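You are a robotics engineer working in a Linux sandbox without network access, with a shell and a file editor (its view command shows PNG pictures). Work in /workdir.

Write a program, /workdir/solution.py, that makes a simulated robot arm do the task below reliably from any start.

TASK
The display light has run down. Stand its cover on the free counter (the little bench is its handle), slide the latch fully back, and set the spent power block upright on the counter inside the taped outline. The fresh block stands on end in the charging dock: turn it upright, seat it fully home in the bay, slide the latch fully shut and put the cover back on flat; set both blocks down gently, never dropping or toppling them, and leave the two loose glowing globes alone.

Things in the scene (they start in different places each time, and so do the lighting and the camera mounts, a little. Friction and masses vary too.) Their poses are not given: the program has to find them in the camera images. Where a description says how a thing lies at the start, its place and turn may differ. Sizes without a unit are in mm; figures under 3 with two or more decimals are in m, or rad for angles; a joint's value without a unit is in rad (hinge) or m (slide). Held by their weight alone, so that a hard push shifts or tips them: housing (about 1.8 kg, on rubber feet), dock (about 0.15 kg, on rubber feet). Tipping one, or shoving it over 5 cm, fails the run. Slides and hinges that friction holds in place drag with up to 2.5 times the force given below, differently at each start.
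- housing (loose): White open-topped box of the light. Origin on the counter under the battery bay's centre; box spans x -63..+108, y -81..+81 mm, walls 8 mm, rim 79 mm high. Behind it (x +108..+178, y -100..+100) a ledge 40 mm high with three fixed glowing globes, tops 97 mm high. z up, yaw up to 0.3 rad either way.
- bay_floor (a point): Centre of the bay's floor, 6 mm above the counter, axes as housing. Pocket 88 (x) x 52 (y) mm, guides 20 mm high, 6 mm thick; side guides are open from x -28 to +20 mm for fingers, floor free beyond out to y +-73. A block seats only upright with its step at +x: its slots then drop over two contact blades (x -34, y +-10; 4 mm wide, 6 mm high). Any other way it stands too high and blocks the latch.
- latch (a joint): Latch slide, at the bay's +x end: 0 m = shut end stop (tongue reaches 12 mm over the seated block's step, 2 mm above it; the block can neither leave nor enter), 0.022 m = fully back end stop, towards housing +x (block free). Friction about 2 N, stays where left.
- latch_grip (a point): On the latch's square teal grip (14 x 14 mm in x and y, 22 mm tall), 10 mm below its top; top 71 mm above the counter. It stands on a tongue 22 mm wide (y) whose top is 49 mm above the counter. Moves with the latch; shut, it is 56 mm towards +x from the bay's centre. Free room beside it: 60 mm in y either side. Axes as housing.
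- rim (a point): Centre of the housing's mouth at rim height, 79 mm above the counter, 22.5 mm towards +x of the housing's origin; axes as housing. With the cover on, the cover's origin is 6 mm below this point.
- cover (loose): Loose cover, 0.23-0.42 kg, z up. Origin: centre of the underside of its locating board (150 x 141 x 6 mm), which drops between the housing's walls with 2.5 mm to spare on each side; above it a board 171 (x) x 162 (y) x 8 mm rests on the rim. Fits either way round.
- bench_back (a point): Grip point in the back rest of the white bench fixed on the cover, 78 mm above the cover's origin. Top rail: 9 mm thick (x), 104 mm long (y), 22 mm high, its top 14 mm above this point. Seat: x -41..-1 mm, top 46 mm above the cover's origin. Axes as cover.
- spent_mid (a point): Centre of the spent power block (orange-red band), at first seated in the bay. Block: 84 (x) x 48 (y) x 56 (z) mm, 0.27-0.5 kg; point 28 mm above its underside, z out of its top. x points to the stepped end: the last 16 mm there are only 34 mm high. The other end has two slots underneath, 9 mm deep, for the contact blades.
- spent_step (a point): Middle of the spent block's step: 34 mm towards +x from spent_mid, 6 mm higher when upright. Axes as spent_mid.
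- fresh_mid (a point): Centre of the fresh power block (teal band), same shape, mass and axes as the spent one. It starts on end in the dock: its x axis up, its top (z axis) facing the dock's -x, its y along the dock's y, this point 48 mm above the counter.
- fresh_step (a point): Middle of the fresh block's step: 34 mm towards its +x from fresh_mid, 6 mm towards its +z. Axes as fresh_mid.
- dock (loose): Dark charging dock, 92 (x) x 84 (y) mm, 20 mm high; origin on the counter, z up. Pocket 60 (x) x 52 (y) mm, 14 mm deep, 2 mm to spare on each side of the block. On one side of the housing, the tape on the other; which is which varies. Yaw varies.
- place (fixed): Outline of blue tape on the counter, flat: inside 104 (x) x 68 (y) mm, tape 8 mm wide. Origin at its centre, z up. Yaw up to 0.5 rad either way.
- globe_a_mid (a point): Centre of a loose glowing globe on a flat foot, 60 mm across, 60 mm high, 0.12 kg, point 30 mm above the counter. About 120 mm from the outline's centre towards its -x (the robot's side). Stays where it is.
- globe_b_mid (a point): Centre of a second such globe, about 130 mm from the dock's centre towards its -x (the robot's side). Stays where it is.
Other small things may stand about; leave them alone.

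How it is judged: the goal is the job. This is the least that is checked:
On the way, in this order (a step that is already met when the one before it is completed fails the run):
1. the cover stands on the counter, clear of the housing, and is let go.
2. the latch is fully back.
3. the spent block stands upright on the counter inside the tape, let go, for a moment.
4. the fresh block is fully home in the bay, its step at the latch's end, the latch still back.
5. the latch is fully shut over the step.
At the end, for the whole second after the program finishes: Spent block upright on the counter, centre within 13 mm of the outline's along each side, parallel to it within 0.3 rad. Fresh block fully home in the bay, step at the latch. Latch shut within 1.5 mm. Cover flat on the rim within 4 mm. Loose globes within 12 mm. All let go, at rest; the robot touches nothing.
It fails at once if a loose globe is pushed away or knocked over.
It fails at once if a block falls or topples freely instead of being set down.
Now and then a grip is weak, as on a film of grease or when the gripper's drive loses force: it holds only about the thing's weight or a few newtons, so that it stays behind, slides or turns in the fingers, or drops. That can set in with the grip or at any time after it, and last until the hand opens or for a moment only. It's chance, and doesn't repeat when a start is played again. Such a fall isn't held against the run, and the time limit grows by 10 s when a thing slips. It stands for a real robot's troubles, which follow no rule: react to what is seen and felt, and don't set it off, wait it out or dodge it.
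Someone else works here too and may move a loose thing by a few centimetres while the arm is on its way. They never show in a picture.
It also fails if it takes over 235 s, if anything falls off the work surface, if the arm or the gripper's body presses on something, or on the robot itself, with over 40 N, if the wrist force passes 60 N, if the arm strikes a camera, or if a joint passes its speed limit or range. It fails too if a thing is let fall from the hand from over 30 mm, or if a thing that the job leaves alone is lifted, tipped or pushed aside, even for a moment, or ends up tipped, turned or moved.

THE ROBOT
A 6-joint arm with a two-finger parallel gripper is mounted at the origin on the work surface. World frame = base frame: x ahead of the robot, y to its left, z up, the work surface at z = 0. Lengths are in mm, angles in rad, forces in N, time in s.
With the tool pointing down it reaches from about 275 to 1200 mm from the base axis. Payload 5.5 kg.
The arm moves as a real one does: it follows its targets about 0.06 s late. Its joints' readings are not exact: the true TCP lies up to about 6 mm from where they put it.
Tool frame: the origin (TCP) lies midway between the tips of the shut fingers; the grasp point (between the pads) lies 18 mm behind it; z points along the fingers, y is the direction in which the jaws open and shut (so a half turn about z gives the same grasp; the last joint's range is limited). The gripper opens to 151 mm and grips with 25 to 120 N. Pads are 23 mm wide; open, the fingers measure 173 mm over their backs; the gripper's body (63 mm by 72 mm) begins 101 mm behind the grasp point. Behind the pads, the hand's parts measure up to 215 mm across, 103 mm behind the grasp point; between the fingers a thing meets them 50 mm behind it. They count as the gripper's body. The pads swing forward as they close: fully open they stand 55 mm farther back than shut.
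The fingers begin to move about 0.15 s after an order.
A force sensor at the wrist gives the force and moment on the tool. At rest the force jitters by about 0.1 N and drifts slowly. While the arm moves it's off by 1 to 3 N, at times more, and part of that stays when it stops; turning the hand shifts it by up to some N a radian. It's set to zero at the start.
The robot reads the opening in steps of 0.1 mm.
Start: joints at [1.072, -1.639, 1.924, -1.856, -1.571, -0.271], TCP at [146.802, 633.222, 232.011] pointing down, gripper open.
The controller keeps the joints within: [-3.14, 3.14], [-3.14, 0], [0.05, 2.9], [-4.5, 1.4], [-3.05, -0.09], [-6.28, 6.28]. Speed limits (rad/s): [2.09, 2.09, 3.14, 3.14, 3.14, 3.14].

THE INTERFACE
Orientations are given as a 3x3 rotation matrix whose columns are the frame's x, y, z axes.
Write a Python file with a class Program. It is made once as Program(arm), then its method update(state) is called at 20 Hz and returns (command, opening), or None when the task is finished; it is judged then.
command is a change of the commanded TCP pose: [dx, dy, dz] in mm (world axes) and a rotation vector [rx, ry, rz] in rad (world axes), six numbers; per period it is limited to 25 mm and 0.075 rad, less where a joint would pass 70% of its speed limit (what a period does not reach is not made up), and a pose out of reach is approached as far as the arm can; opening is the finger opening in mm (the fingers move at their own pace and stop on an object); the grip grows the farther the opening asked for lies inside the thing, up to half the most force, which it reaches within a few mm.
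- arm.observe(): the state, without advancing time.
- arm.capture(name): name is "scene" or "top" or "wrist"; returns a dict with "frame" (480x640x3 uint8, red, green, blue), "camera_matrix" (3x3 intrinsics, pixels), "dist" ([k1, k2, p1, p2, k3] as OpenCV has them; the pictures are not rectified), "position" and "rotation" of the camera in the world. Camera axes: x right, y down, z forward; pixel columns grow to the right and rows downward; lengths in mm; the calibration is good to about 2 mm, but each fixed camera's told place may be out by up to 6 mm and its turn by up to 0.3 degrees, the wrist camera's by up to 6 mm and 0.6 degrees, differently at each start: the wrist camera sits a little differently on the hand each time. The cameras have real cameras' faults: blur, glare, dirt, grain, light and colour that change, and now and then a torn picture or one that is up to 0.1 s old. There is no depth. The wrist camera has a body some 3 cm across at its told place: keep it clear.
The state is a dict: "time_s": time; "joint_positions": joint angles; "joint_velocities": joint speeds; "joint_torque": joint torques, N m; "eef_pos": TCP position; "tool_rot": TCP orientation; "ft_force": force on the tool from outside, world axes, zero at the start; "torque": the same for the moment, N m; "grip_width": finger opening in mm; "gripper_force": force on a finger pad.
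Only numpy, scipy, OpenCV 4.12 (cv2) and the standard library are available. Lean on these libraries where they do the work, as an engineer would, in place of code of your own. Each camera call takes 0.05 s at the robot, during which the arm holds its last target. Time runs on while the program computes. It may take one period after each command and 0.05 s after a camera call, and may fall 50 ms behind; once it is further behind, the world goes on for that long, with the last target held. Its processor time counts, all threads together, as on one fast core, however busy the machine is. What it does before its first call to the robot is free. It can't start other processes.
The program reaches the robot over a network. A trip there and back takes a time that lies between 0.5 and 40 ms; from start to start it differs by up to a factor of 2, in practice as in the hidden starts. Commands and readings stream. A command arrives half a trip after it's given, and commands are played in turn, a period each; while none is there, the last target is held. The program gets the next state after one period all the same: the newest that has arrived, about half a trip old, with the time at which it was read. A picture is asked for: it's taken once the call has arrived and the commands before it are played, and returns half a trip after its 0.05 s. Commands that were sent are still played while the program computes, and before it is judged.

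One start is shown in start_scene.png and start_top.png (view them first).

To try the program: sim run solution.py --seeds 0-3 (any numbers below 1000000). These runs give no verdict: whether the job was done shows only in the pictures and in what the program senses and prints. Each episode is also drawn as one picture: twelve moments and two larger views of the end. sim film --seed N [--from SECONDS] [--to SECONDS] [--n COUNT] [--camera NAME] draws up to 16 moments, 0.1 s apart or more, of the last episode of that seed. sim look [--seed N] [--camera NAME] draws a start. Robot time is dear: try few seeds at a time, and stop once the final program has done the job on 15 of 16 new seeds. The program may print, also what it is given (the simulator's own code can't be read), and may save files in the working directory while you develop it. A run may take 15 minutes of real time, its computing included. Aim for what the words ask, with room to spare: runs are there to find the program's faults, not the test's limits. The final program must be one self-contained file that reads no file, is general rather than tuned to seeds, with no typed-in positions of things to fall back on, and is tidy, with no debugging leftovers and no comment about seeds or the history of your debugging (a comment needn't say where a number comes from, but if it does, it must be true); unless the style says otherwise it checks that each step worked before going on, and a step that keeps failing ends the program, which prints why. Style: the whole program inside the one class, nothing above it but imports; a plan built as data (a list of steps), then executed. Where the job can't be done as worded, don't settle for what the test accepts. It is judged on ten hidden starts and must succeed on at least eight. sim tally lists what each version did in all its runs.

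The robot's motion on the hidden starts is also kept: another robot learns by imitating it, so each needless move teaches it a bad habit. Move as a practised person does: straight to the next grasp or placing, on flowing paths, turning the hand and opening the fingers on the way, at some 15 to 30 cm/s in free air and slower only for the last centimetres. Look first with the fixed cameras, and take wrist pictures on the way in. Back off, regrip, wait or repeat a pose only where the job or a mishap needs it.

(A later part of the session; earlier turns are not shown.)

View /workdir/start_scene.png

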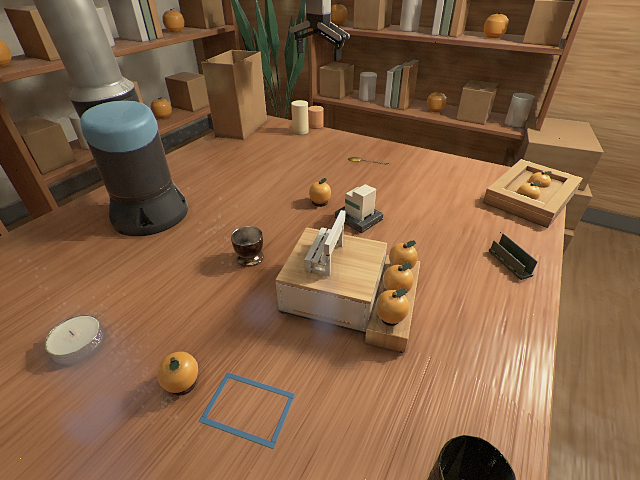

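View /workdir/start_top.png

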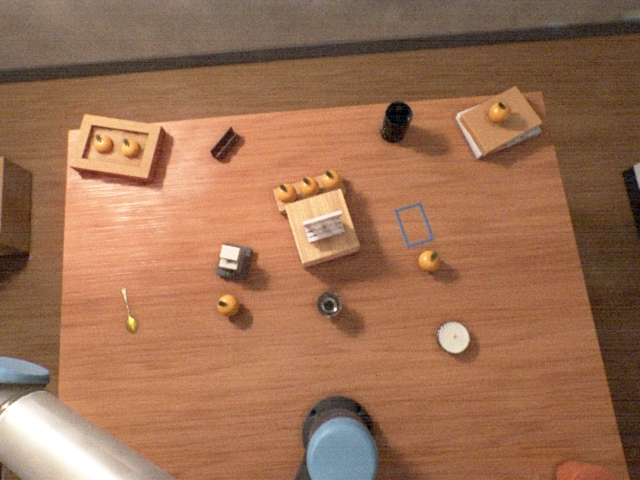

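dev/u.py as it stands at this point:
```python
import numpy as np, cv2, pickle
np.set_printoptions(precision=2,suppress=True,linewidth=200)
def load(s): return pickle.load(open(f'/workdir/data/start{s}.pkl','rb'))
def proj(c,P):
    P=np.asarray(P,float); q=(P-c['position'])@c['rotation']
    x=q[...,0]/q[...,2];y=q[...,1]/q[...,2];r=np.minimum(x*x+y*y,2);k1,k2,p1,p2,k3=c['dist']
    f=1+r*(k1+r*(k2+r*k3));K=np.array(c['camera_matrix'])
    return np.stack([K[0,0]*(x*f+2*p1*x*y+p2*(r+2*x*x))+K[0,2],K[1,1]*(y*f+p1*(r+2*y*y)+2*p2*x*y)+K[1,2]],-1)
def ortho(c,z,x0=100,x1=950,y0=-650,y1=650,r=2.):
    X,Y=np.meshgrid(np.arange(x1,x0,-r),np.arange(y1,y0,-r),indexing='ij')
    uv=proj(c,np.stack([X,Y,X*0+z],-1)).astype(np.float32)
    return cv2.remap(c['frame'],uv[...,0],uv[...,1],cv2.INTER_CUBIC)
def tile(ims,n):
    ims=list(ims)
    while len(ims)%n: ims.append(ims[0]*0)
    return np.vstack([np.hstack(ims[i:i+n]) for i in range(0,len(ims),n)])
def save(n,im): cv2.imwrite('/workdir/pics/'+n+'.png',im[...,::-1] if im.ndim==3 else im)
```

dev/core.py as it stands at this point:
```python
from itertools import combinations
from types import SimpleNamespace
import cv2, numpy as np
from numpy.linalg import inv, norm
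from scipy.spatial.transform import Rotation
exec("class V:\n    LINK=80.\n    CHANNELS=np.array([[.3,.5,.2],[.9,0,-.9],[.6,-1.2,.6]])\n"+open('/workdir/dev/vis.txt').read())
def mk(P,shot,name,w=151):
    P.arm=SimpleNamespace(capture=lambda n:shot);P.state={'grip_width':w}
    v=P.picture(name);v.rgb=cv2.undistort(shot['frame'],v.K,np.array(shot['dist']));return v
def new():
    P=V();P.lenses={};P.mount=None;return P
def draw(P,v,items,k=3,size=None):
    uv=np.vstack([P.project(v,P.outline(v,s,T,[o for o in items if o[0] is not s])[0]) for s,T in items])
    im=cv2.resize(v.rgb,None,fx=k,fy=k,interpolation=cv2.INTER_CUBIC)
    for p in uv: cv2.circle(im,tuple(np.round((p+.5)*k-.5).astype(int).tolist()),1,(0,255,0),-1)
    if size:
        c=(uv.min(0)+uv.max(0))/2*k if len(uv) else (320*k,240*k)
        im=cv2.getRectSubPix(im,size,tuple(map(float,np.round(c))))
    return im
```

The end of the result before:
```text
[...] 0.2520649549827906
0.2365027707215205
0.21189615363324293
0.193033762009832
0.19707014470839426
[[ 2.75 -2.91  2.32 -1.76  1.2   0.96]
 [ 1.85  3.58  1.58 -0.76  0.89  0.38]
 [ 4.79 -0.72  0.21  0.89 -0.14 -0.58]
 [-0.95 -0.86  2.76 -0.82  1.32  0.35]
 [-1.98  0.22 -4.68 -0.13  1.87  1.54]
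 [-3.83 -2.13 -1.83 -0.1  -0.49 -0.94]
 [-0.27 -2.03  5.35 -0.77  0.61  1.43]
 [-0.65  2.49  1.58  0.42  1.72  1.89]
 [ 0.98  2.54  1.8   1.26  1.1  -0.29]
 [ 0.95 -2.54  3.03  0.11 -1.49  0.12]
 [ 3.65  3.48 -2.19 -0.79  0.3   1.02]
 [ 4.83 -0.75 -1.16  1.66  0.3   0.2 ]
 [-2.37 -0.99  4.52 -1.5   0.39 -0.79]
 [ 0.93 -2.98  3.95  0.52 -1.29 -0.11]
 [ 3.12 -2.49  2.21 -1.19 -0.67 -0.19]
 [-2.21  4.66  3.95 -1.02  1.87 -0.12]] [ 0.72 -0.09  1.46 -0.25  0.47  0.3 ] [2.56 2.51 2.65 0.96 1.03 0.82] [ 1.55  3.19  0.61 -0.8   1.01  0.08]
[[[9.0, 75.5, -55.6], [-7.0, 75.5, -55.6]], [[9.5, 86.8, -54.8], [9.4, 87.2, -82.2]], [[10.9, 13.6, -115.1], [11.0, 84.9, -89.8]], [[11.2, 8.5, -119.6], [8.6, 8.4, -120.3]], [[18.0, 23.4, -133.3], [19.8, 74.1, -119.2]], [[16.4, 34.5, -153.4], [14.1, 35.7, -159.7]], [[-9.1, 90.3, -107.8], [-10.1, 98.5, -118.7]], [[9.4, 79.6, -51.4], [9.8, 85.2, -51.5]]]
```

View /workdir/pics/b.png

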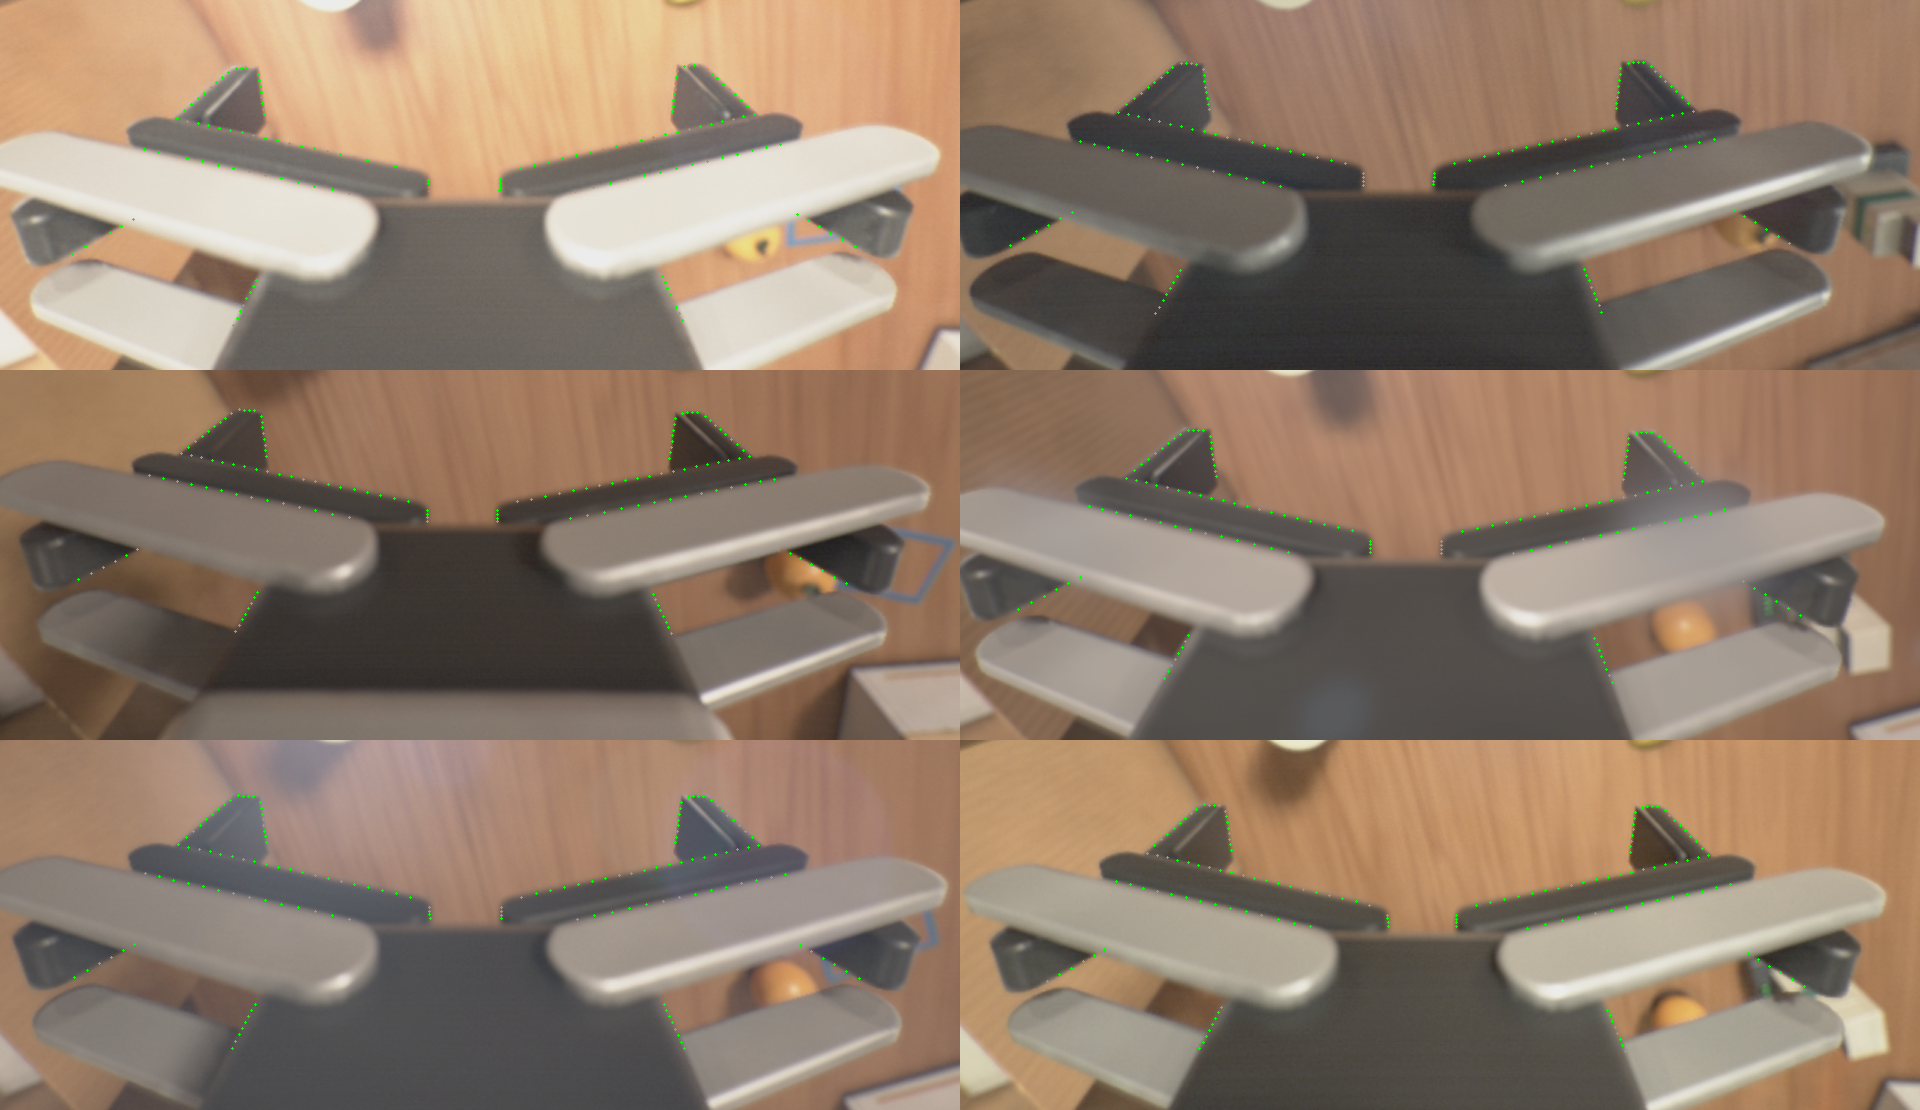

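```bash
cd /workdir/dev; cat > head.txt <<'E'
from itertools import combinations, product
from types import SimpleNamespace

import cv2
import numpy as np
from numpy.linalg import inv, norm
from scipy import ndimage
from scipy.spatial.transform import Rotation


class Program:
    """Changes the power block of the display light.

    Things are found by laying edge models on the pictures: roughly with the fixed cameras, then
    closely with the wrist camera on the way in. Steps are generators that yield one command per
    period. Poses are 4x4 matrices; units are mm, rad, N and s.
    """

    class Mishap(Exception):
        """A step did not go as it should."""

    # Motion
    PERIOD = 0.05
    FAST, NEAR, CREEP = 280.0, 130.0, 12.0
    BRAKING, ACCELERATION = 600.0, 1000.0
    MM_PER_RAD = 220.0                  # weighs turning against travel
    CRUISE = 112.0                      # height of the lowest moving point between places
    TOUCH, BUMP = 4.0, 28.0
    MAX_LEAN = 0.9
    TRIES = 5

    # Arm: Denavit-Hartenberg rows (d, a, alpha) up to the TCP. The elbow's range is cut short to
    # keep the wrist off the upper arm.
    DH = ((180.7, 0, np.pi / 2), (0, -612.7, 0), (0, -571.55, 0),
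          (174.15, 0, np.pi / 2), (119.85, 0, -np.pi / 2), (399.0, 0, 0))
    JOINT_RANGE = np.array([(-3.1, 3.1), (-3.1, -0.05), (0.1, 2.82), (-4.4, 1.3), (-2.9, -0.25), (-6.2, 6.2)])
    JOINT_SPEED = 0.62 * np.array([2.09, 2.09, 3.14, 3.14, 3.14, 3.14])

    # Hand
    DOWN = np.diag([-1.0, 1.0, -1.0, 1.0])      # pointing down, camera towards -x
    LINK = 80.0                                 # radius on which the pads swing
    # Edges of one half of the open hand in the tool frame, measured in wrist pictures.
    HAND_EDGES = np.array([
        [(8.6, 75.5, -56.4), (-7.4, 75.5, -56.4)], [(9.1, 86.8, -55.6), (9.0, 87.2, -83.0)],
        [(10.5, 13.6, -115.9), (10.6, 84.9, -90.6)], [(10.8, 8.5, -120.4), (8.2, 8.4, -121.1)],
        [(17.6, 23.4, -134.1), (19.4, 74.1, -120.0)], [(16.0, 34.5, -154.2), (13.7, 35.7, -160.5)],
        [(-9.5, 90.3, -108.6), (-10.5, 98.5, -119.5)], [(9.0, 79.6, -52.2), (9.4, 85.2, -52.3)]])

    # Things
    LATCH_BACK, LATCH_SHUT = 22.0, 0.0
    # Ways a block can rest, the nearest to upright first: (height of its centre, pitch, roll).
    RESTS = ((28, 0, 0), (42, -np.pi / 2, 0), (24, 0, np.pi / 2), (24, 0, -np.pi / 2),
             (42, np.pi / 2, 0), (28, 0, np.pi))

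    # Pictures
    CHANNELS = np.array([(0.3, 0.5, 0.2), (0.9, 0, -0.9), (0.6, -1.2, 0.6)])
    LEVEL = np.array([4, 4, 2, 0.001, 0.001, 0.05])     # freedom of a fit for a thing standing flat
    ASKEW = np.array([4, 4, 4, 0.08, 0.08, 0.08])       # and for one that may lie tilted
    SEEN = 0.3                                          # least share of edges that must agree

    def __init__(self, arm):
        cv2.setNumThreads(1)
        self.shapes = self.build_shapes()
        self.arm = arm
        self.lenses = {}
        self.mount = self.told_mount = None
        self.at = {}                    # where each thing is believed to be
        self.latch = self.LATCH_SHUT
        self.cover_height = None        # of the cover's origin when it is on, as the arm measures
        self.clutter = None
        self.held = self.grip = self.grip_width = None
        self.lost = None
        self.state = arm.observe()
        self.target = self.tool()
        self.joints = np.array(self.state["joint_positions"])
        self.velocity = np.zeros(6)
        self.opening = 151.0
        plan = [
            ("look over the counter", self.survey, ()),
            ("stand the cover on the counter", self.carry, ("cover", "counter")),
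            ("slide the latch back", self.slide_latch, (self.LATCH_BACK,)),
            ("set the spent block inside the tape", self.carry, ("spent", "tape")),
            ("seat the fresh block in the bay", self.carry, ("fresh", "bay")),
            ("slide the latch shut", self.slide_latch, (self.LATCH_SHUT,)),
            ("put the cover back", self.carry, ("cover", "rim")),
            ("withdraw", self.withdraw, ()),
        ]
        self.commands = self.execute(plan)

    def update(self, state):
        self.state = state
        return next(self.commands, None)

    def execute(self, plan):
        for title, step, arguments in plan:
            for attempt in range(self.TRIES):
                try:
                    if attempt:
                        yield from self.recover()
                    yield from step(*arguments)
                    break
                except self.Mishap as why:
                    print(f"{self.state['time_s']:.1f} s, {title}: {why}")
            else:
                print(f"Giving up: could not {title} in {self.TRIES} tries.")
                return
        print(f"Done after {self.state['time_s']:.1f} s.")

    # --------------------------------------------------------------------- steps

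    def survey(self):
        """Finds everything roughly with the fixed cameras and calibrates the wrist camera."""
        self.calibrate_wrist()
        views = [self.picture("top"), self.picture("scene")]

        def find(shape, centres, yaw_range):
            poses = [self.pose(c, yaw) for c in centres for yaw in self.span(yaw_range, 0.1)]
            _, T = self.search(views, shape, poses, self.area(180, 6))
            poses = [self.moved(T, turn=(0, 0, yaw)) for yaw in self.span(0.08, 0.04)]
            score, T = self.search(views, shape, poses, self.area(12, 3))
            if score < 0.1:
                raise self.Mishap("the fixed cameras do not show everything")
            return T

        housing = find(self.shapes["covered"], [(600, 0, 0)], 0.3)
        sides = [housing[:3, 3] + (-70, y, 0) for y in (-300, 300)]
        dock, tape = find(self.shapes["docked"], sides, 0.6), find(self.shapes["tape"], sides, 0.5)
        self.at = {"housing": housing, "dock": dock, "tape": tape,
                   "fresh": dock @ self.pose((0, 0, 48), pitch=-np.pi / 2),
                   "globe_a": tape @ self.pose((-120, 0, 0)), "globe_b": dock @ self.pose((-130, 0, 0))}
        self.at["cover"], self.at["spent"] = self.site("rim"), self.site("bay")
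        self.clutter = self.map_clutter(*views)
        yield from self.wait(self.PERIOD)

    def carry(self, name, site):
        """Takes a thing to a site; a block that no one grasp gets there is set down on the way."""
        for _ in range(4):
            if not self.held:
                yield from self.pick(name, site)
            direct = name == "cover" or self.usable(self.site(site) @ inv(self.grip), name, self.grip_width)
            if direct and site != "counter":
                yield from self.place(name, site, lambda: self.site(site))
            else:
                rest = self.resting_place(name, self.grip, self.target)
                if rest is None:
                    raise self.Mishap("there is no room on the counter")
                yield from self.place(name, "counter", lambda: rest)
            if direct:
                return
        raise self.Mishap(f"the {name} block does not come upright")

    def slide_latch(self, end):
        def grasp():
            return self.at["housing"] @ self.pose((56 + self.latch, 0, 55)) @ self.DOWN

        yield from self.travel(self.raised(grasp(), 50), 36)
        yield from self.home_in(grasp, self.see_latch, 24)
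        yield from self.move(grasp(), self.NEAR)
        yield from self.close_on(14)
        way = self.at["housing"][:3, 0] * (1 if end == self.LATCH_BACK else -1)
        start, travel, rest = self.target, abs(end - self.latch), self.state["ft_force"]

        def stopped():
            return (rest - self.state["ft_force"]) @ way > 9

        yield from self.move(self.moved(start, way * max(travel - 2, 0)), 35, self.CREEP, until=stopped)
        felt = yield from self.move(self.moved(start, way * (travel + 5)), self.CREEP, until=stopped)
        went = (self.state["eef_pos"] - start[:3, 3]) @ way
        yield from self.relax()
        yield from self.release(68 if end == self.LATCH_BACK else 36, 22)
        yield from self.move(self.raised(self.target, 24), self.NEAR, blend=10)
        self.see_latch()
        if not felt or abs(self.latch - end) > 2.5:
            raise self.Mishap(f"the hand went {went:.1f} mm and the latch stands at {self.latch:.1f} mm")

    def withdraw(self):
        yield from self.move(self.raised(self.target, 45))

    def recover(self):
        """Gets the hand clear after a mishap and finds again what was lost."""
        if not self.at:
            return
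        yield from self.wait(0.4)
        self.target = self.tool()
        if not self.held:
            width = self.state["grip_width"]
            yield from self.release(min(width + 20, 110), min(width + 10, 100))
        yield from self.move(self.raised(self.target, 20), self.NEAR, blend=8, guarded=False)
        if self.lost:
            yield from self.find_again(self.lost)
            self.lost = None

    # ---------------------------------------------------------- picking, placing

    def site(self, name):
        """The pose that a thing has when it stands at the named site."""
        if name == "tape":
            return self.at["tape"] @ self.pose((0, 0, 28))
        if name == "bay":
            return self.at["housing"] @ self.pose((0, 0, 34))
        T = self.at["housing"] @ self.pose((22.5, 0, 73))
        return T if self.cover_height is None else self.raised(T, self.cover_height - T[2, 3])

    def pick(self, name, site):
        grasp, width = self.choose_grasp(name, site)
        self.lost = name

        def goal():
            return self.at[name] @ grasp

        depth = self.corners(name, self.at[name])[:, 2].max() - goal()[2, 3]
        yield from self.travel(self.raised(goal(), depth + 50), width + 22, dip=35)
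        yield from self.home_in(goal, lambda: self.see_loose(name), depth + 10)
        if self.cover_height is None:
            self.cover_height = self.at["cover"][2, 3]
        yield from self.move(goal(), self.NEAR)
        yield from self.close_on(width)
        origin = self.at[name]
        self.held, self.grip, self.grip_width = name, inv(grasp), self.state["grip_width"]
        self.lost = None
        yield from self.move(self.raised(self.target, 40), self.NEAR, blend=20)
        if self.see_grip() > 4:
            yield from self.set_down(self.raised(self.target, origin[2, 3] - (self.target @ self.grip)[2, 3]), 8)
            yield from self.let_go()
            self.lost = name
            raise self.Mishap("it slid in the fingers and was put back")

    def place(self, name, site, rest):
        """Sets the held thing down at the pose rest(), lets go and checks that it stands there."""
        def goal():
            return rest() @ inv(self.grip)

        def look():
            view = self.picture("wrist")
            self.see_grip(view)
            if site != "counter":
                self.see("tape" if site == "tape" else "housing", view)

        entry = {"bay": 20, "rim": 6}.get(site, 0)      # how deep it goes between its guides
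        underside = self.corners(name, rest())[:, 2].min()
        yield from self.travel(self.raised(goal(), self.CRUISE - underside), self.opening)
        yield from self.home_in(goal, look, entry + 22)
        if not self.usable(goal(), name, self.grip_width, slack=0.06):
            raise self.Mishap("it has turned too far in the fingers")
        for dx, dy in [(0, 0), (1, 0), (-1, 0), (0, 1), (0, -1), (1, 1), (-1, 1), (-1, -1), (1, -1)]:
            aim = self.moved(goal(), rest()[:3, :3] @ (2.5 * dx, 2.5 * dy, 0))
            short = yield from self.set_down(aim, entry + 4)
            if not entry or short < 0.55 * entry:
                break
            yield from self.move(self.raised(self.target, 5), self.NEAR)
            look()
        else:
            raise self.Mishap(f"it catches {short:.1f} mm above its seat")
        yield from self.let_go()
        self.lost = name
        self.see(name, spread=self.ASKEW)
        shift, turn = self.gap(rest(), self.at[name])
        if norm(shift[:2]) > {"counter": 40, "tape": 8}.get(site, 6) or (entry and shift[2] > 5) or norm(turn) > 0.12:
            raise self.Mishap(f"it stands {norm(shift):.1f} mm and {norm(turn):.2f} rad from its place")
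        self.at[name], self.lost = self.levelled(self.at[name]), None

    def set_down(self, goal, margin):
        """Lowers the held thing until it touches, and returns how far above the goal that was."""
        yield from self.move(self.raised(goal, margin), self.NEAR, self.CREEP)
        felt = []

        def touching():
            felt.append(self.state["ft_force"][2])
            return felt[-1] > min(np.median(felt[-20:]), 0) + self.TOUCH

        if not (yield from self.move(self.raised(goal, -12), self.CREEP, until=touching)):
            raise self.Mishap("nothing is felt beneath it")
        yield from self.relax()
        return self.target[2, 3] - goal[2, 3]

    def close_on(self, width):
        self.opening = max(width - 10, 0)
        widths = []
        while len(widths) < 7 or (np.ptp(widths[-3:]) > 0.3 and len(widths) < 40):
            yield from self.wait(self.PERIOD)
            widths.append(self.state["grip_width"])
        if abs(widths[-1] - width) > 3.5:
            raise self.Mishap(f"the fingers closed to {widths[-1]:.1f} mm, not {width} mm")

    def release(self, opening, free):
        self.opening = opening
        for _ in range(30):
            if self.state["grip_width"] >= free:
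                return
            yield from self.wait(self.PERIOD)
        raise self.Mishap("the fingers do not open")

    def let_go(self):
        name, self.held = self.held, None
        self.at[name] = self.tool() @ self.grip
        yield from self.release(self.grip_width + 22, self.grip_width + 7)
        top = self.corners(name, self.at[name])[:, 2].max()
        yield from self.move(self.raised(self.target, top + 20 - self.target[2, 3]), self.NEAR, blend=16)

    # ------------------------------------------------------------------ planning

    def choose_grasp(self, name, site):
        """The tool's pose in the thing's frame, and the width between the fingers."""
        def grasp(point, yaw, lean, width, out=0):
            reach = self.pose((0, 0, 18 + self.pad_setback(width) - out))
            return self.pose(point, yaw, lean) @ self.DOWN @ reach, width

        T = self.at[name]
        if name == "cover":
            options = [grasp((0, 0, 80), yaw, 0, 9) for yaw in (-np.pi / 2, np.pi / 2)]
        else:
            leans = [quarter * np.pi / 2 + lean for quarter in range(4) for lean in (0, 0.7, np.pi / 4, 0.87)]
            options = [grasp((-7, 0, 9), yaw, lean, 48) for yaw in (0, np.pi) for lean in leans]
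            options += [grasp((0, 0, -6), yaw, lean, 84, 10) for yaw in (-np.pi / 2, np.pi / 2) for lean in leans]

        def effort(option):
            tool = T @ option[0]
            return norm(self.gap(self.target, tool)[1]) + 3 * tool[2, 2] + option[1] / 10

        best, best_rank = None, len(self.RESTS)
        for G, width in sorted(options, key=effort):
            if not self.usable(T @ G, name, width):
                continue
            if name == "cover" or self.usable(self.site(site) @ G, name, width, via=T @ G):
                return G, width
            rank = next(i for i, rest in enumerate(self.RESTS + (None,))
                        if rest is None or self.hand_can_lean(self.pose((0, 0, 0), 0, *rest[1:]) @ G))
            if rank < best_rank:
                best, best_rank = (G, width), rank
        if best is None:
            self.lost = name
            raise self.Mishap("the hand cannot get at it")
        return best

    def hand_can_lean(self, tool, slack=0.0):
        return -tool[2, 2] > np.cos(self.MAX_LEAN + slack) and abs(tool[2, 1]) < 0.55

    def usable(self, tool, name, width, via=None, slack=0.0):
        """Whether the arm gets to a tool pose and the hand can open there, touching only the named thing."""
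        if not self.hand_can_lean(tool, slack):
            return False
        parts = self.hand_parts(width + 16)
        hand = self.apply(tool, np.vstack([(p[:, None] + p).reshape(-1, 3) / 2 for p in parts]))
        if hand[:, 2].min() < self.at["housing"][2, 3]:
            return False
        for shape, T in self.others(name):
            local = self.apply(inv(T), hand)
            inside = (local[:, None] > shape.solids[..., 0]) & (local[:, None] < shape.solids[..., 1])
            if inside.all(2).any() or any((norm(local - c, axis=1) < r + 5).any() for c, r in shape.balls):
                return False
        joints, start = self.joints, self.target
        for end in [tool] if via is None else [via, tool]:
            shift, turn = self.gap(start, end)
            for part in (0.25, 0.5, 0.75, 1):
                joints = self.solve_joints(self.moved(start, part * shift, part * turn), joints)
            start = end
        return self.in_range(joints)

    def map_clutter(self, top, scene):
        """Cells of the counter, and how unlike bare wood each looks (0 to 1)."""
        cells = np.stack(np.meshgrid(np.arange(0, 1000, 5), np.arange(-700, 700, 5), [0], indexing="ij"), -1)[:, :, 0]
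        odd = []
        for view in (top, scene):
            flat = self.sample(view.image, self.project(view, cells)) + (0, 100, 100)
            flat = cv2.GaussianBlur(flat, (0, 0), 1).clip(0, 255).astype(np.uint8)
            unlike = norm((flat.astype(float) - cv2.medianBlur(flat, 41)) * (0.7, 1, 1), axis=2)
            odd.append(np.clip((unlike - 12) / 25, 0, 1))
        return cells, 0.7 * odd[0] * odd[1] + 0.27 * odd[0] + 0.03 * odd[1], scene.pose[:2, 3]

    def free_spot(self, name, near):
        """Centre of a bare patch of counter, big enough for the cover and out of the job's way."""
        cells, clutter, camera = self.clutter
        taken = np.zeros(clutter.shape, np.uint8)
        areas = [self.corners(other, T) for other, T in self.at.items() if other != name]
        areas.append(self.apply(self.at["dock"], self.grid((-300, 0), (-50, 50))))      # the leaning hand
        for area in areas:
            cv2.fillConvexPoly(taken, cv2.convexHull(np.int32((area - cells[0, 0])[:, 1::-1] / 5)), 1)
        room = 5 * ndimage.distance_transform_cdt(1 - taken)
        cost = sum(cv2.boxFilter(clutter, -1, (n, n), normalize=False) * w for n, w in ((39, 6), (49, 2)))
        cost += norm(cells[..., :2] - near[:2], axis=2) + 5 * np.maximum(140 - room, 0)
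        behind = self.corners("housing", self.at["housing"])[:, 0].max()
        cost[(room < 105) | (cells[..., 0] > behind) | (norm(cells, axis=2) < 420)
             | (norm(cells[..., :2] - camera, axis=2) < 170)] = np.inf
        if np.isinf(cost.min()):
            raise self.Mishap("there is no room on the counter")
        return cells[np.unravel_index(cost.argmin(), cost.shape)] + (0, 0, self.at["housing"][2, 3])

    def resting_place(self, name, grip, tool):
        """A pose on the free counter for the held thing, as near to upright as the grip allows."""
        spot = self.free_spot(name, tool[:3, 3] + (100, 0, 0))
        if name == "cover":
            return self.pose(spot, self.yaw_of(self.at["cover"]) / 2)
        for (height, pitch, roll), yaw in product(self.RESTS, (0, 0.8, -0.8, 1.6, -1.6, np.pi)):
            T = self.pose(spot + (0, 0, height), yaw, pitch, roll)
            if self.usable(T @ inv(grip), name, self.grip_width):
                return T
        return None

    # -------------------------------------------------------------------- motion

    def tool(self):
        T = np.eye(4)
        T[:3, :3], T[:3, 3] = self.state["tool_rot"], self.state["eef_pos"]
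        return T

    def solve_joints(self, goal, joints):
        """Inverse kinematics by Newton steps from nearby joint angles."""
        for _ in range(3):
            frames = [np.diag([-1.0, -1.0, 1.0, 1.0])]
            for angle, (d, a, alpha) in zip(joints - (0, 0, 0, 0, 0, np.pi / 2), self.DH):
                c, s, ca, sa = np.cos(angle), np.sin(angle), np.cos(alpha), np.sin(alpha)
                frames.append(frames[-1] @ [(c, -s * ca, s * sa, a * c), (s, c * ca, -c * sa, a * s),
                                            (0, sa, ca, d), (0, 0, 0, 1)])
            tip, frames = frames[-1], np.array(frames[:-1])
            J = np.c_[np.cross(frames[:, :3, 2], tip[:3, 3] - frames[:, :3, 3]), frames[:, :3, 2]].T
            joints = joints + np.linalg.lstsq(J, np.concatenate(self.gap(tip, goal)))[0].clip(-0.6, 0.6)
        return joints

    def in_range(self, joints, slack=0.0):
        return bool(np.all((joints > self.JOINT_RANGE[:, 0] - slack) & (joints < self.JOINT_RANGE[:, 1] + slack)))

    def advance(self, wanted):
        """One period towards a wanted velocity, within the limits on acceleration and joint speed."""
        change = wanted - self.velocity
        self.velocity = self.velocity + change * min(1, self.ACCELERATION * self.PERIOD / (norm(change) + 1e-9))
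        step = self.velocity * self.PERIOD / np.repeat((1, self.MM_PER_RAD), 3)
        swing = self.solve_joints(self.moved(self.target, step[:3], step[3:]), self.joints) - self.joints
        share = 1 / max(1, np.max(np.abs(swing) / (self.JOINT_SPEED * self.PERIOD)))
        if not self.in_range(self.joints + share * swing, 0.05):
            self.velocity = np.zeros(6)
            raise self.Mishap("the way leads out of the arm's range")
        self.velocity, step, self.joints = share * self.velocity, share * step, self.joints + share * swing
        self.target = self.moved(self.target, step[:3], step[3:])
        yield step, self.opening
        if self.held:
            self.at[self.held] = self.tool() @ self.grip
            if self.state["grip_width"] < self.grip_width - 4:
                self.lost, self.held = self.held, None
                raise self.Mishap("it slipped out of the fingers")

    def wait(self, seconds):
        for _ in range(round(seconds / self.PERIOD)):
            yield from self.advance(np.zeros(6))

    def relax(self):
        """Takes the target back to where a contact has stopped the hand."""
        back = self.state["eef_pos"] - self.target[:3, 3]
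        self.target, self.velocity = self.moved(self.target, back), np.zeros(6)
        yield np.r_[back, 0, 0, 0], self.opening

    def move(self, goal, speed=FAST, end_speed=0.0, blend=0.0, until=None, guarded=True):
        """Heads for a pose, handing over to the next move within blend of it. True if until() stopped it."""
        while True:
            if until and until():
                return True
            if guarded and norm(self.state["ft_force"]) > self.BUMP:
                yield from self.relax()
                raise self.Mishap("the hand ran into something")
            shift, turn = self.gap(self.target, goal)
            left = max(norm(shift), norm(turn) * self.MM_PER_RAD)
            if left <= max(blend, end_speed * self.PERIOD, 0.1):
                return False
            lag = self.BRAKING * self.PERIOD / 2
            pace = min(speed, np.sqrt((end_speed + lag) ** 2 + 2 * self.BRAKING * left) - lag, left / self.PERIOD)
            yield from self.advance(np.r_[shift, turn * self.MM_PER_RAD] * pace / left)

    def travel(self, goal, opening, dip=0.0):
        """Rises clear of things and sweeps to a pose. A hop within the housing may end dip lower."""
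        ends = self.apply(inv(self.at["housing"]), [self.target[:3, 3], goal[:3, 3]])
        if not self.held and np.all(np.abs(ends[:, :2] - (22.5, 0)) < (65, 25)):
            goal, height = self.raised(goal, -dip), 85
        else:
            height = self.CRUISE
        lowest = self.target[2, 3]
        if self.held:
            lowest = self.corners(self.held, self.target @ self.grip)[:, 2].min()
        if lowest < height - 10:
            yield from self.move(self.raised(self.target, height + 10 - lowest), blend=28)
        self.opening = opening
        yield from self.move(goal, blend=18)

    def home_in(self, goal, look, height):
        """Comes down to a height above goal(), looking on the way until two looks agree."""
        look()
        for _ in range(6):
            before = goal()
            above = max(self.target[2, 3] - before[2, 3], height)
            yield from self.move(self.raised(before, above), blend=8 if self.held else 20)
            yield from self.move(self.raised(before, height), blend=4)
            look()
            shift, turn = self.gap(before, goal())
            if norm(shift[:2]) < 2.5 and abs(shift[2]) < 5 and norm(turn) < 0.04:
                return
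        raise self.Mishap("the pictures do not agree on where to go")

    # -------------------------------------------------------------------- seeing

    def calibrate_wrist(self):
        """Finds how the wrist camera really sits from where it sees the open hand."""
        self.mount = None
        view = self.picture("wrist")
        view.pose = self.told_mount = inv(self.tool()) @ view.pose
        hand = self.shapes["hand"]
        _, T = self.search([view], hand, [np.eye(4)], [self.span(8, 1)] * 3)
        T, agree = self.fit(view, hand, T, np.repeat((4, 0.008), 3), pivot=view.pose[:3, 3])
        if agree < self.SEEN:
            raise self.Mishap("the wrist camera does not show the hand")
        self.mount = inv(T) @ self.told_mount

    def others(self, *names):
        return [(self.shapes[name], T) for name, T in self.at.items() if name not in names]

    def in_housing(self, name):
        x, y, _ = self.apply(inv(self.at["housing"]), self.at[name][:3, 3])
        return name != self.held and abs(x - 22.5) < 80 and abs(y) < 75

    def see(self, name, view=None, spread=LEVEL, shape=None):
        """Updates a thing's pose, and that of what it carries, from a wrist picture, which it returns."""
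        shape, old = self.shapes[shape or name], self.at[name]
        riders = [n for n in ("cover", "spent", "fresh") if name == "housing" and self.in_housing(n)]
        for yaw_range in (0.12, 0.36, 0.36, 0.6):
            view = view or self.picture("wrist")
            others = [(self.shapes[n], self.at[n]) for n in riders if n != "cover"]
            if self.held:
                others.append((self.shapes[self.held], view.tool @ self.grip))
            elif name != "housing":
                others.append((self.shapes["housing"], self.at["housing"]))
            T, agree = self.fit(view, shape, old, spread, others)
            poses = [self.moved(old, turn=(0, 0, yaw)) for yaw in self.span(yaw_range, 0.06)]
            _, found = self.search([view], shape, poses, self.area(12 if name == "tape" else 54, 3), others)
            if norm(found[:3, 3] - T[:3, 3]) > 3 or agree < self.SEEN:
                found, better = self.fit(view, shape, found, spread, others)
                if better > agree + 0.03:
                    T, agree = found, better
            if agree > self.SEEN:
                for n in [name, *riders]:
                    self.at[n] = T @ inv(old) @ self.at[n]
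                return view
            view = None
        raise self.Mishap(f"the wrist camera does not find the {name}")

    def see_loose(self, name):
        """Looks at a thing about to be picked, and at the housing if it is in or on it."""
        view = None
        if self.in_housing(name):
            view = self.see("housing", shape="covered" if self.cover_height is None else None)
        self.see(name, view)

    def see_latch(self):
        view = self.see("housing")
        view = self.relative(view, self.at["housing"])
        shape = self.shapes["latch"]
        _, T = self.search([view], shape, [self.pose((11, 0, 0))], (self.span(13, 1), [0], [0]))
        self.latch = self.fit(view, shape, T, np.array([3, 0.5, 0.1, 0, 0, 0]))[0][0, 3]

    def see_grip(self, view=None):
        """Updates where the held thing lies in the hand, and returns how far it has slipped."""
        view = view or self.picture("wrist")
        view, shape = self.relative(view, view.tool), self.shapes[self.held]
        pads = np.array([0, 0, -20])
        T, agree = self.fit(view, shape, self.grip, np.array([1, 0.3, 0.3, 0, 0.002, 0.002]), pivot=pads)
        poses = [self.moved(self.grip, turn=(0, a, 0), pivot=pads) for a in self.span(0.3 if agree > 0.5 else 1.5, 0.1)]
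        _, found = self.search([view], shape, poses, (self.span(24, 2), [0], self.span(18, 3) + 12))
        found, better = self.fit(view, shape, found, np.array([3, 0.3, 3, 0, 0.08, 0.002]), pivot=pads)
        if better > max(agree + 0.08, self.SEEN):
            T = found
        shift, turn = self.gap(self.grip, T)
        self.grip = T
        return norm(shift) + 30 * norm(turn)

    def find_again(self, name):
        """Looks from above for a thing that has slipped, however it has come to rest."""
        last = self.at[name]
        yaw = self.yaw_of(self.target)
        yield from self.travel(self.pose((*last[:2, 3], 210 if name == "cover" else 150), yaw) @ self.DOWN, 110)
        yield from self.wait(0.5)
        views = [self.picture("wrist"), self.picture("scene")]
        shape, floor = self.shapes[name], self.at["housing"][2, 3]
        rests = [(0, 0, 0), (73, 0, 0)] if name == "cover" else self.RESTS
        found = []
        for (height, pitch, roll), yaw in product(rests, np.arange(32) * np.pi / 16):
            T = self.pose((*last[:2, 3], floor + height + 3), yaw, pitch, roll)
            found.append(self.search(views, shape, [T], self.area(120, 4)))
        found.sort(key=lambda f: -f[0])
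        fits = [self.fit(views[0], shape, T, self.ASKEW, self.others(name)) for _, T in found[:12]]
        T, agree = max(fits, key=lambda f: f[1])
        if agree < self.SEEN:
            raise self.Mishap("it is nowhere to be seen")
        self.at[name] = self.levelled(T)

E
python3 - <<'E'
v=open('vis.txt').read()
v=v.replace('''    @staticmethod
    def apply(''','''    @classmethod
    def raised(cls, T, height):
        return cls.moved(T, (0, 0, height))

    @classmethod
    def levelled(cls, T):
        """T with its steepest axis set plumb, unless it clearly leans."""
        axis = T[:3, np.abs(T[2, :3]).argmax()]
        turn = np.cross(axis * np.sign(axis[2]), (0, 0, 1))
        return cls.moved(T, turn=turn) if norm(turn) < 0.1 else T

    @staticmethod
    def apply(''')
v=v.replace('''    @staticmethod
    def grid(''','''    @classmethod
    def area(cls, reach, step):
        return cls.span(reach, step), cls.span(reach, step), [0]

    @staticmethod
    def grid(''')
v=v.replace('''    def hidden(self''','''    @classmethod
    def joined(cls, base, part, T):
        """One shape made of a base and of a part that stands square to it at pose T."""
        solids = np.sort(cls.apply(T, part.solids.transpose(0, 2, 1)).transpose(0, 2, 1))
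        return SimpleNamespace(points=np.vstack([base.points, cls.apply(T, part.points)]),
                               tangents=np.vstack([base.tangents, part.tangents @ T[:3, :3].T]),
                               solids=np.vstack([base.solids, solids]), balls=base.balls)

    @classmethod
    def build_shapes(cls):
        edges = cls.box_edges
        side = [(-42, -28), (42, -28), (42, 6), (26, 6), (26, 28), (-42, 28)]
        block = cls.shape(
            edges=[((a[0], y, a[1]), (b[0], y, b[1])) for a, b in zip(side, side[1:] + side[:1]) for y in (-24, 24)]
            + [((x, -24, z), (x, 24, z)) for x, z in side],
            solids=[((-42, 26), (-24, 24), (-28, 28)), ((-42, 42), (-24, 24), (-28, 6))], spacing=3.5)
        cover = cls.shape([((-85.5, 85.5), (-81, 81), (6, 14)), ((-4.5, 4.5), (-52, 52), (70, 92))],
                          edges(((-41.5, -1), (-50, 50), (46,))),
                          [((-41.5, -1), (-50, 50), (41, 46)), ((-75, 75), (-70.5, 70.5), (0, 6))], spacing=7)
        box, ledge = ((-63, 108), (-81, 81), (3, 79)), ((108, 178), (-100, 100), (3, 40))
        globes = [((142.5, y, 70), 27) for y in (-66, 0, 66)]
        walls = [(x, (-81, 81), (0, 79)) for x in ((-63, -55), (100, 108))]
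        walls += [((-63, 108), y, (0, 79)) for y in ((-81, -73), (73, 81))]
        guides = [(x, (-32, 32), (6, 26)) for x in ((-50, -44), (44, 50))]
        housing = cls.shape([ledge], edges(box) + edges(((-55, 100), (-73, 73), (79,))), walls + guides, globes, 8)
        dock = cls.shape([((-46, 46), (-42, 42), (2, 20))])
        globe = cls.shape(edges=edges(((-30, 30), (-30, 30), (0,))), balls=[((0, 0, 30), 30)])
        return {
            "spent": block, "fresh": block, "cover": cover, "housing": housing, "dock": dock,
            "globe_a": globe, "globe_b": globe,
            "covered": cls.joined(cls.shape([box, ledge], balls=globes, spacing=10), cover, cls.pose((22.5, 0, 73))),
            "docked": cls.joined(dock, block, cls.pose((0, 0, 48), pitch=-np.pi / 2)),
            "tape": cls.shape(edges=edges(((-52, 52), (-34, 34), (0,))) + edges(((-60, 60), (-42, 42), (0,)))),
            "latch": cls.shape([((49, 63), (-7, 7), (49, 71))], spacing=2),
            "hand": cls.shape(edges=np.vstack([cls.HAND_EDGES, cls.HAND_EDGES * (1, -1, 1)]), spacing=3, least=5),
        }

    def corners(self, name, T):
        """Corners of the box that bounds a thing at pose T."""
        shape = self.shapes[name]
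        points = np.vstack([shape.points, *shape.solids.transpose(0, 2, 1)])
        return self.apply(T, self.grid(*zip(points.min(0), points.max(0))))

    def hidden(self''')
v=v.replace("spacing=5.0):","spacing=5.0, least=1):").replace("n = max(1, int(round(norm","n = max(least, int(round(norm")
v=v.replace('''    def pad_setback''','''    def relative(self, view, T):
        """The same view with its pose given in the frame T."""
        self.edge_field(view)
        return SimpleNamespace(**{**vars(view), "pose": inv(T) @ view.pose})

    def pad_setback''')
v=v.replace('''shape, poses, shifts, others=()):
        """Of all the poses under all the shifts, the one whose edges the views show best, and its score."""
''','''shape, poses, axes, others=()):
        """Tries each pose on a grid of shifts in x, y and z; returns the best score and its pose."""
        shifts = self.grid(*axes)
''').replace('''                score += seen @ np.float32(np.c_[nx * nx - ny * ny, 2 * nx * ny].ravel()) / (len(points) + 10)
''','''                match = seen @ np.float32(np.c_[nx * nx - ny * ny, 2 * nx * ny].ravel()) / (len(points) + 10)
                if len(views) > 1:      # cameras disagree by a few mm
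                    match = 0.3 * match + 0.7 * ndimage.maximum_filter(match.reshape([*map(len, axes)]), 3).ravel()
                score += match
''')
open('../solution.py','w').write(open('head.txt').read()+v)
E
cat > off.py <<'E'
import os;os.environ['OPENBLAS_NUM_THREADS']='1'
import sys,time;sys.path.insert(0,'/workdir')
from u import *; from core import draw
from solution import *
def start(d):
    P=Program(SimpleNamespace(observe=lambda:d['st'],capture=lambda n:d[n][0]))
    t=time.process_time();P.update(d['st']);P.dt=time.process_time()-t;return P
if __name__=='__main__':
  ims=[]
  for s in range(int(sys.argv[1]),int(sys.argv[2])):
    d=load(s);sc=[];o=Program.search
    def se(self,*a): r=o(self,*a);sc.append(r[0]);return r
    Program.search=se;P=start(d);Program.search=o
    G,w=P.choose_grasp('cover','counter');P.held,P.grip,t0='cover',inv(G),P.target;P.target=P.at['cover']@G
    P.at['cover']=P.resting_place(*(('cover',inv(G),P.target)[:P.resting_place.__code__.co_argcount-1]));P.at['spent']=P.site('tape');P.held=None
    for T in (P.pose((600,0,150),-1.5)@P.DOWN,P.pose((600,0,150))@P.DOWN):
        for _ in range(4): P.joints=P.solve_joints(T,P.joints)
    P.target=T;t=time.process_time();G,w=P.choose_grasp('fresh','bay');t=time.process_time()-t;q=P.joints
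    for _ in range(4): q=P.solve_joints(P.at['fresh']@G,q)
    print(s,round(P.dt,2),round(t,3),np.array(sc)[[0,2,4,6]],P.at['dock'][:2,3],round(P.yaw_of(P.at['dock']),2),'lean',round(np.degrees(np.arccos(-(P.at['fresh']@G)[2,2]))),'q3',q[2].round(2),*P.gap(P.told_mount,P.mount)[:1])
    im=ortho(d['top'][0],0,x0=-100,r=3.).copy()
    for n,T in P.at.items():
        c=P.corners(n,T);cv2.polylines(im,[cv2.convexHull(np.int32(np.c_[650-c[:,1],950-c[:,0]]/3))],True,(0,200,0))
    ims.append(im)
  save('a',tile(ims,4))
E
python3 off.py 0 16
```

View /workdir/pics/a.png

```text
0 0.36 0.024 [0.45 0.25 0.27 0.37] [ 482. -225.] -0.14 lean 0 q3 2.38 [ 2.42 -2.87  1.47]
1 0.36 0.019 [0.44 0.3  0.32 0.41] [518. 291.] -0.04 lean 50 q3 2.72 [1.53 3.78 0.86]
2 0.32 0.019 [0.47 0.26 0.29 0.42] [ 524. -285.] 0.06 lean 50 q3 2.75 [ 4.4  -0.79 -0.65]
3 0.35 0.024 [0.44 0.33 0.35 0.43] [473. 312.] 0.34 lean 0 q3 2.32 [-1.16 -0.9   1.87]
4 0.37 0.019 [0.44 0.32 0.34 0.44] [509. 246.] -0.2 lean 50 q3 2.73 [-2.13  0.07 -5.42]
5 0.36 0.019 [0.46 0.28 0.31 0.31] [ 518. -273.] 0.2 lean 50 q3 2.69 [-4.4  -2.11 -2.73]
6 0.37 0.019 [0.4  0.22 0.27 0.4 ] [ 518. -336.] 0.2 lean 50 q3 2.6 [-0.52 -1.77  4.3 ]
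7 0.37 0.02 [0.43 0.32 0.36 0.43] [494. 297.] -0.0 lean 50 q3 2.76 [-0.48  2.27  0.7 ]
8 0.34 0.026 [0.44 0.34 0.37 0.44] [467. 258.] 0.04 lean 50 q3 3.79 [0.95 2.41 0.9 ]
9 0.32 0.019 [0.44 0.25 0.24 0.38] [ 512. -312.] 0.16 lean 50 q3 2.66 [ 0.39 -2.57  2.15]
10 0.32 0.026 [0.46 0.32 0.36 0.42] [485. 282.] 0.24 lean 0 q3 2.33 [ 3.33  3.49 -3.07]
11 0.32 0.024 [0.47 0.27 0.31 0.42] [449. 243.] 0.14 lean 0 q3 2.41 [ 4.42 -0.84 -2.06]
12 0.33 0.024 [0.43 0.3  0.35 0.28] [ 536. -219.] 0.06 lean 0 q3 2.3 [-3.   -0.75  3.67]
13 0.33 0.023 [0.47 0.32 0.3  0.32] [ 479. -264.] -0.0 lean 0 q3 2.35 [ 0.29 -2.95  3.06]
14 0.32 0.018 [0.45 0.31 0.28 0.4 ] [506. 264.] -0.0 lean 50 q3 2.8 [ 2.56 -2.42  1.31]
15 0.33 0.024 [0.44 0.32 0.32 0.42] [467. 240.] 0.18 lean 0 q3 2.39 [-2.44  4.58  3.06]
```

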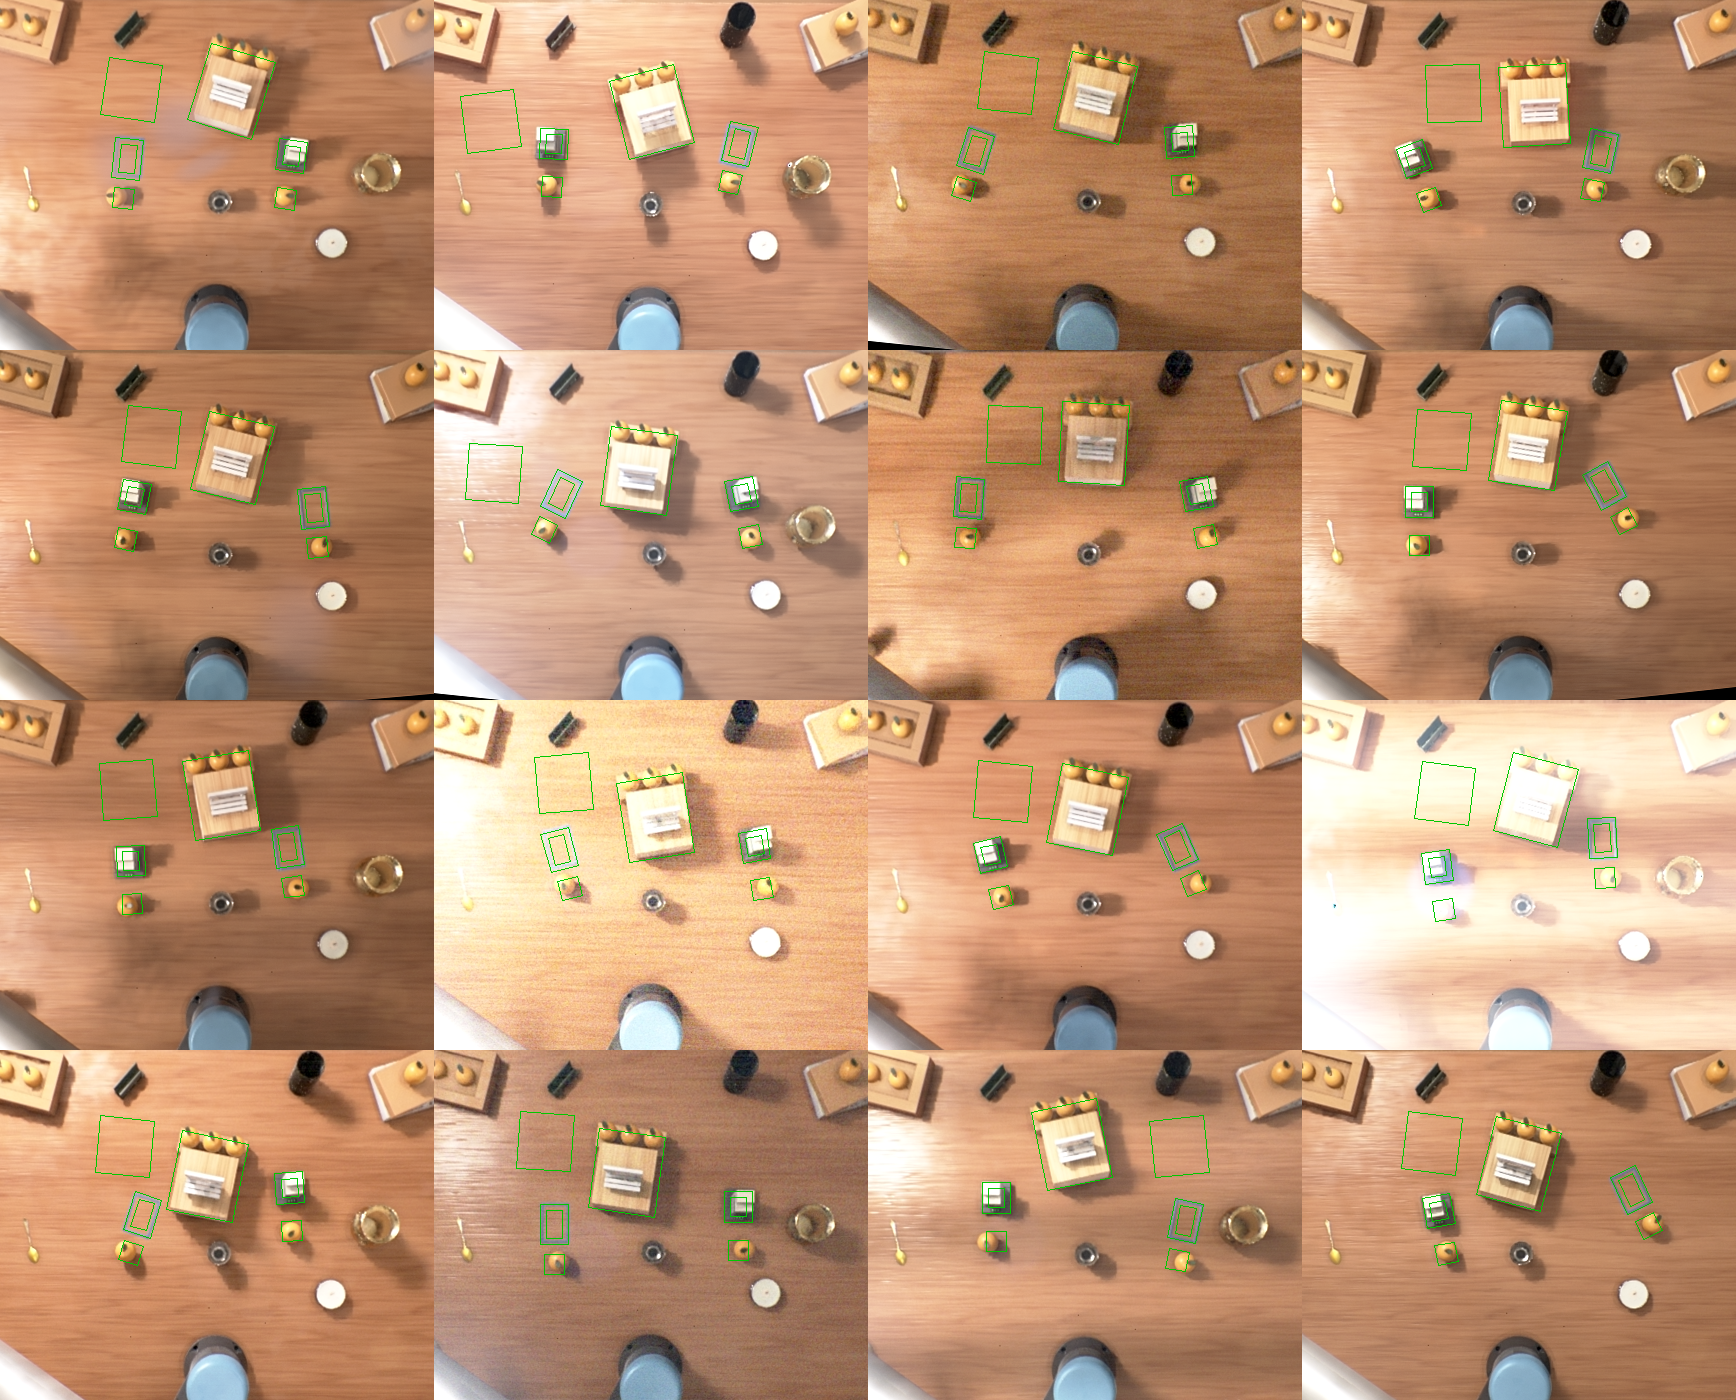

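```bash
cd /workdir/dev; python3 - <<'E'
from off import *
P=start(load(1));P.at['spent']=P.site('tape');del P.at['cover']
for T in (P.pose((600,0,150),-1.5)@P.DOWN,P.pose((600,0,150))@P.DOWN):
    for _ in range(4): P.joints=P.solve_joints(T,P.joints)
    print(P.joints)
P.target=T
print(P.solve_joints(P.tool(),P.state['joint_positions']))
for L in (.7,.785,.87):
    G=P.pose((-7,0,9),0,L)@P.DOWN@P.pose((0,0,21.7))
    print(L,P.usable(P.at['fresh']@G,'fresh',48),P.usable(P.site('bay')@G,'fresh',48),P.usable(P.site('bay')@G,'fresh',48,via=P.at['fresh']@G),(P.at['fresh']@G)[2,2])
    hand=P.apply(P.pose((0,0,34))@G,np.vstack([(p[:, None] + p).reshape(-1, 3) / 2 for p in P.hand_parts(64)]));s=P.shapes['housing'].solids
    print(hand[((hand[:,None]>s[...,0])&(hand[:,None]<s[...,1])).all(2).any(1)])
E
```

```text
[-0.29 -1.68  2.11 -2.01 -1.57 -1.94]
[-0.29 -1.68  2.11 -2.01 -1.57 -3.44]
[ 1.07 -1.64  1.92 -1.86 -1.57 -0.27]
0.7 True True True -0.6442176872376912
[]
0.785 False True True -0.7068251811053661
[]
0.87 False True True -0.7643289370255052
[]
```

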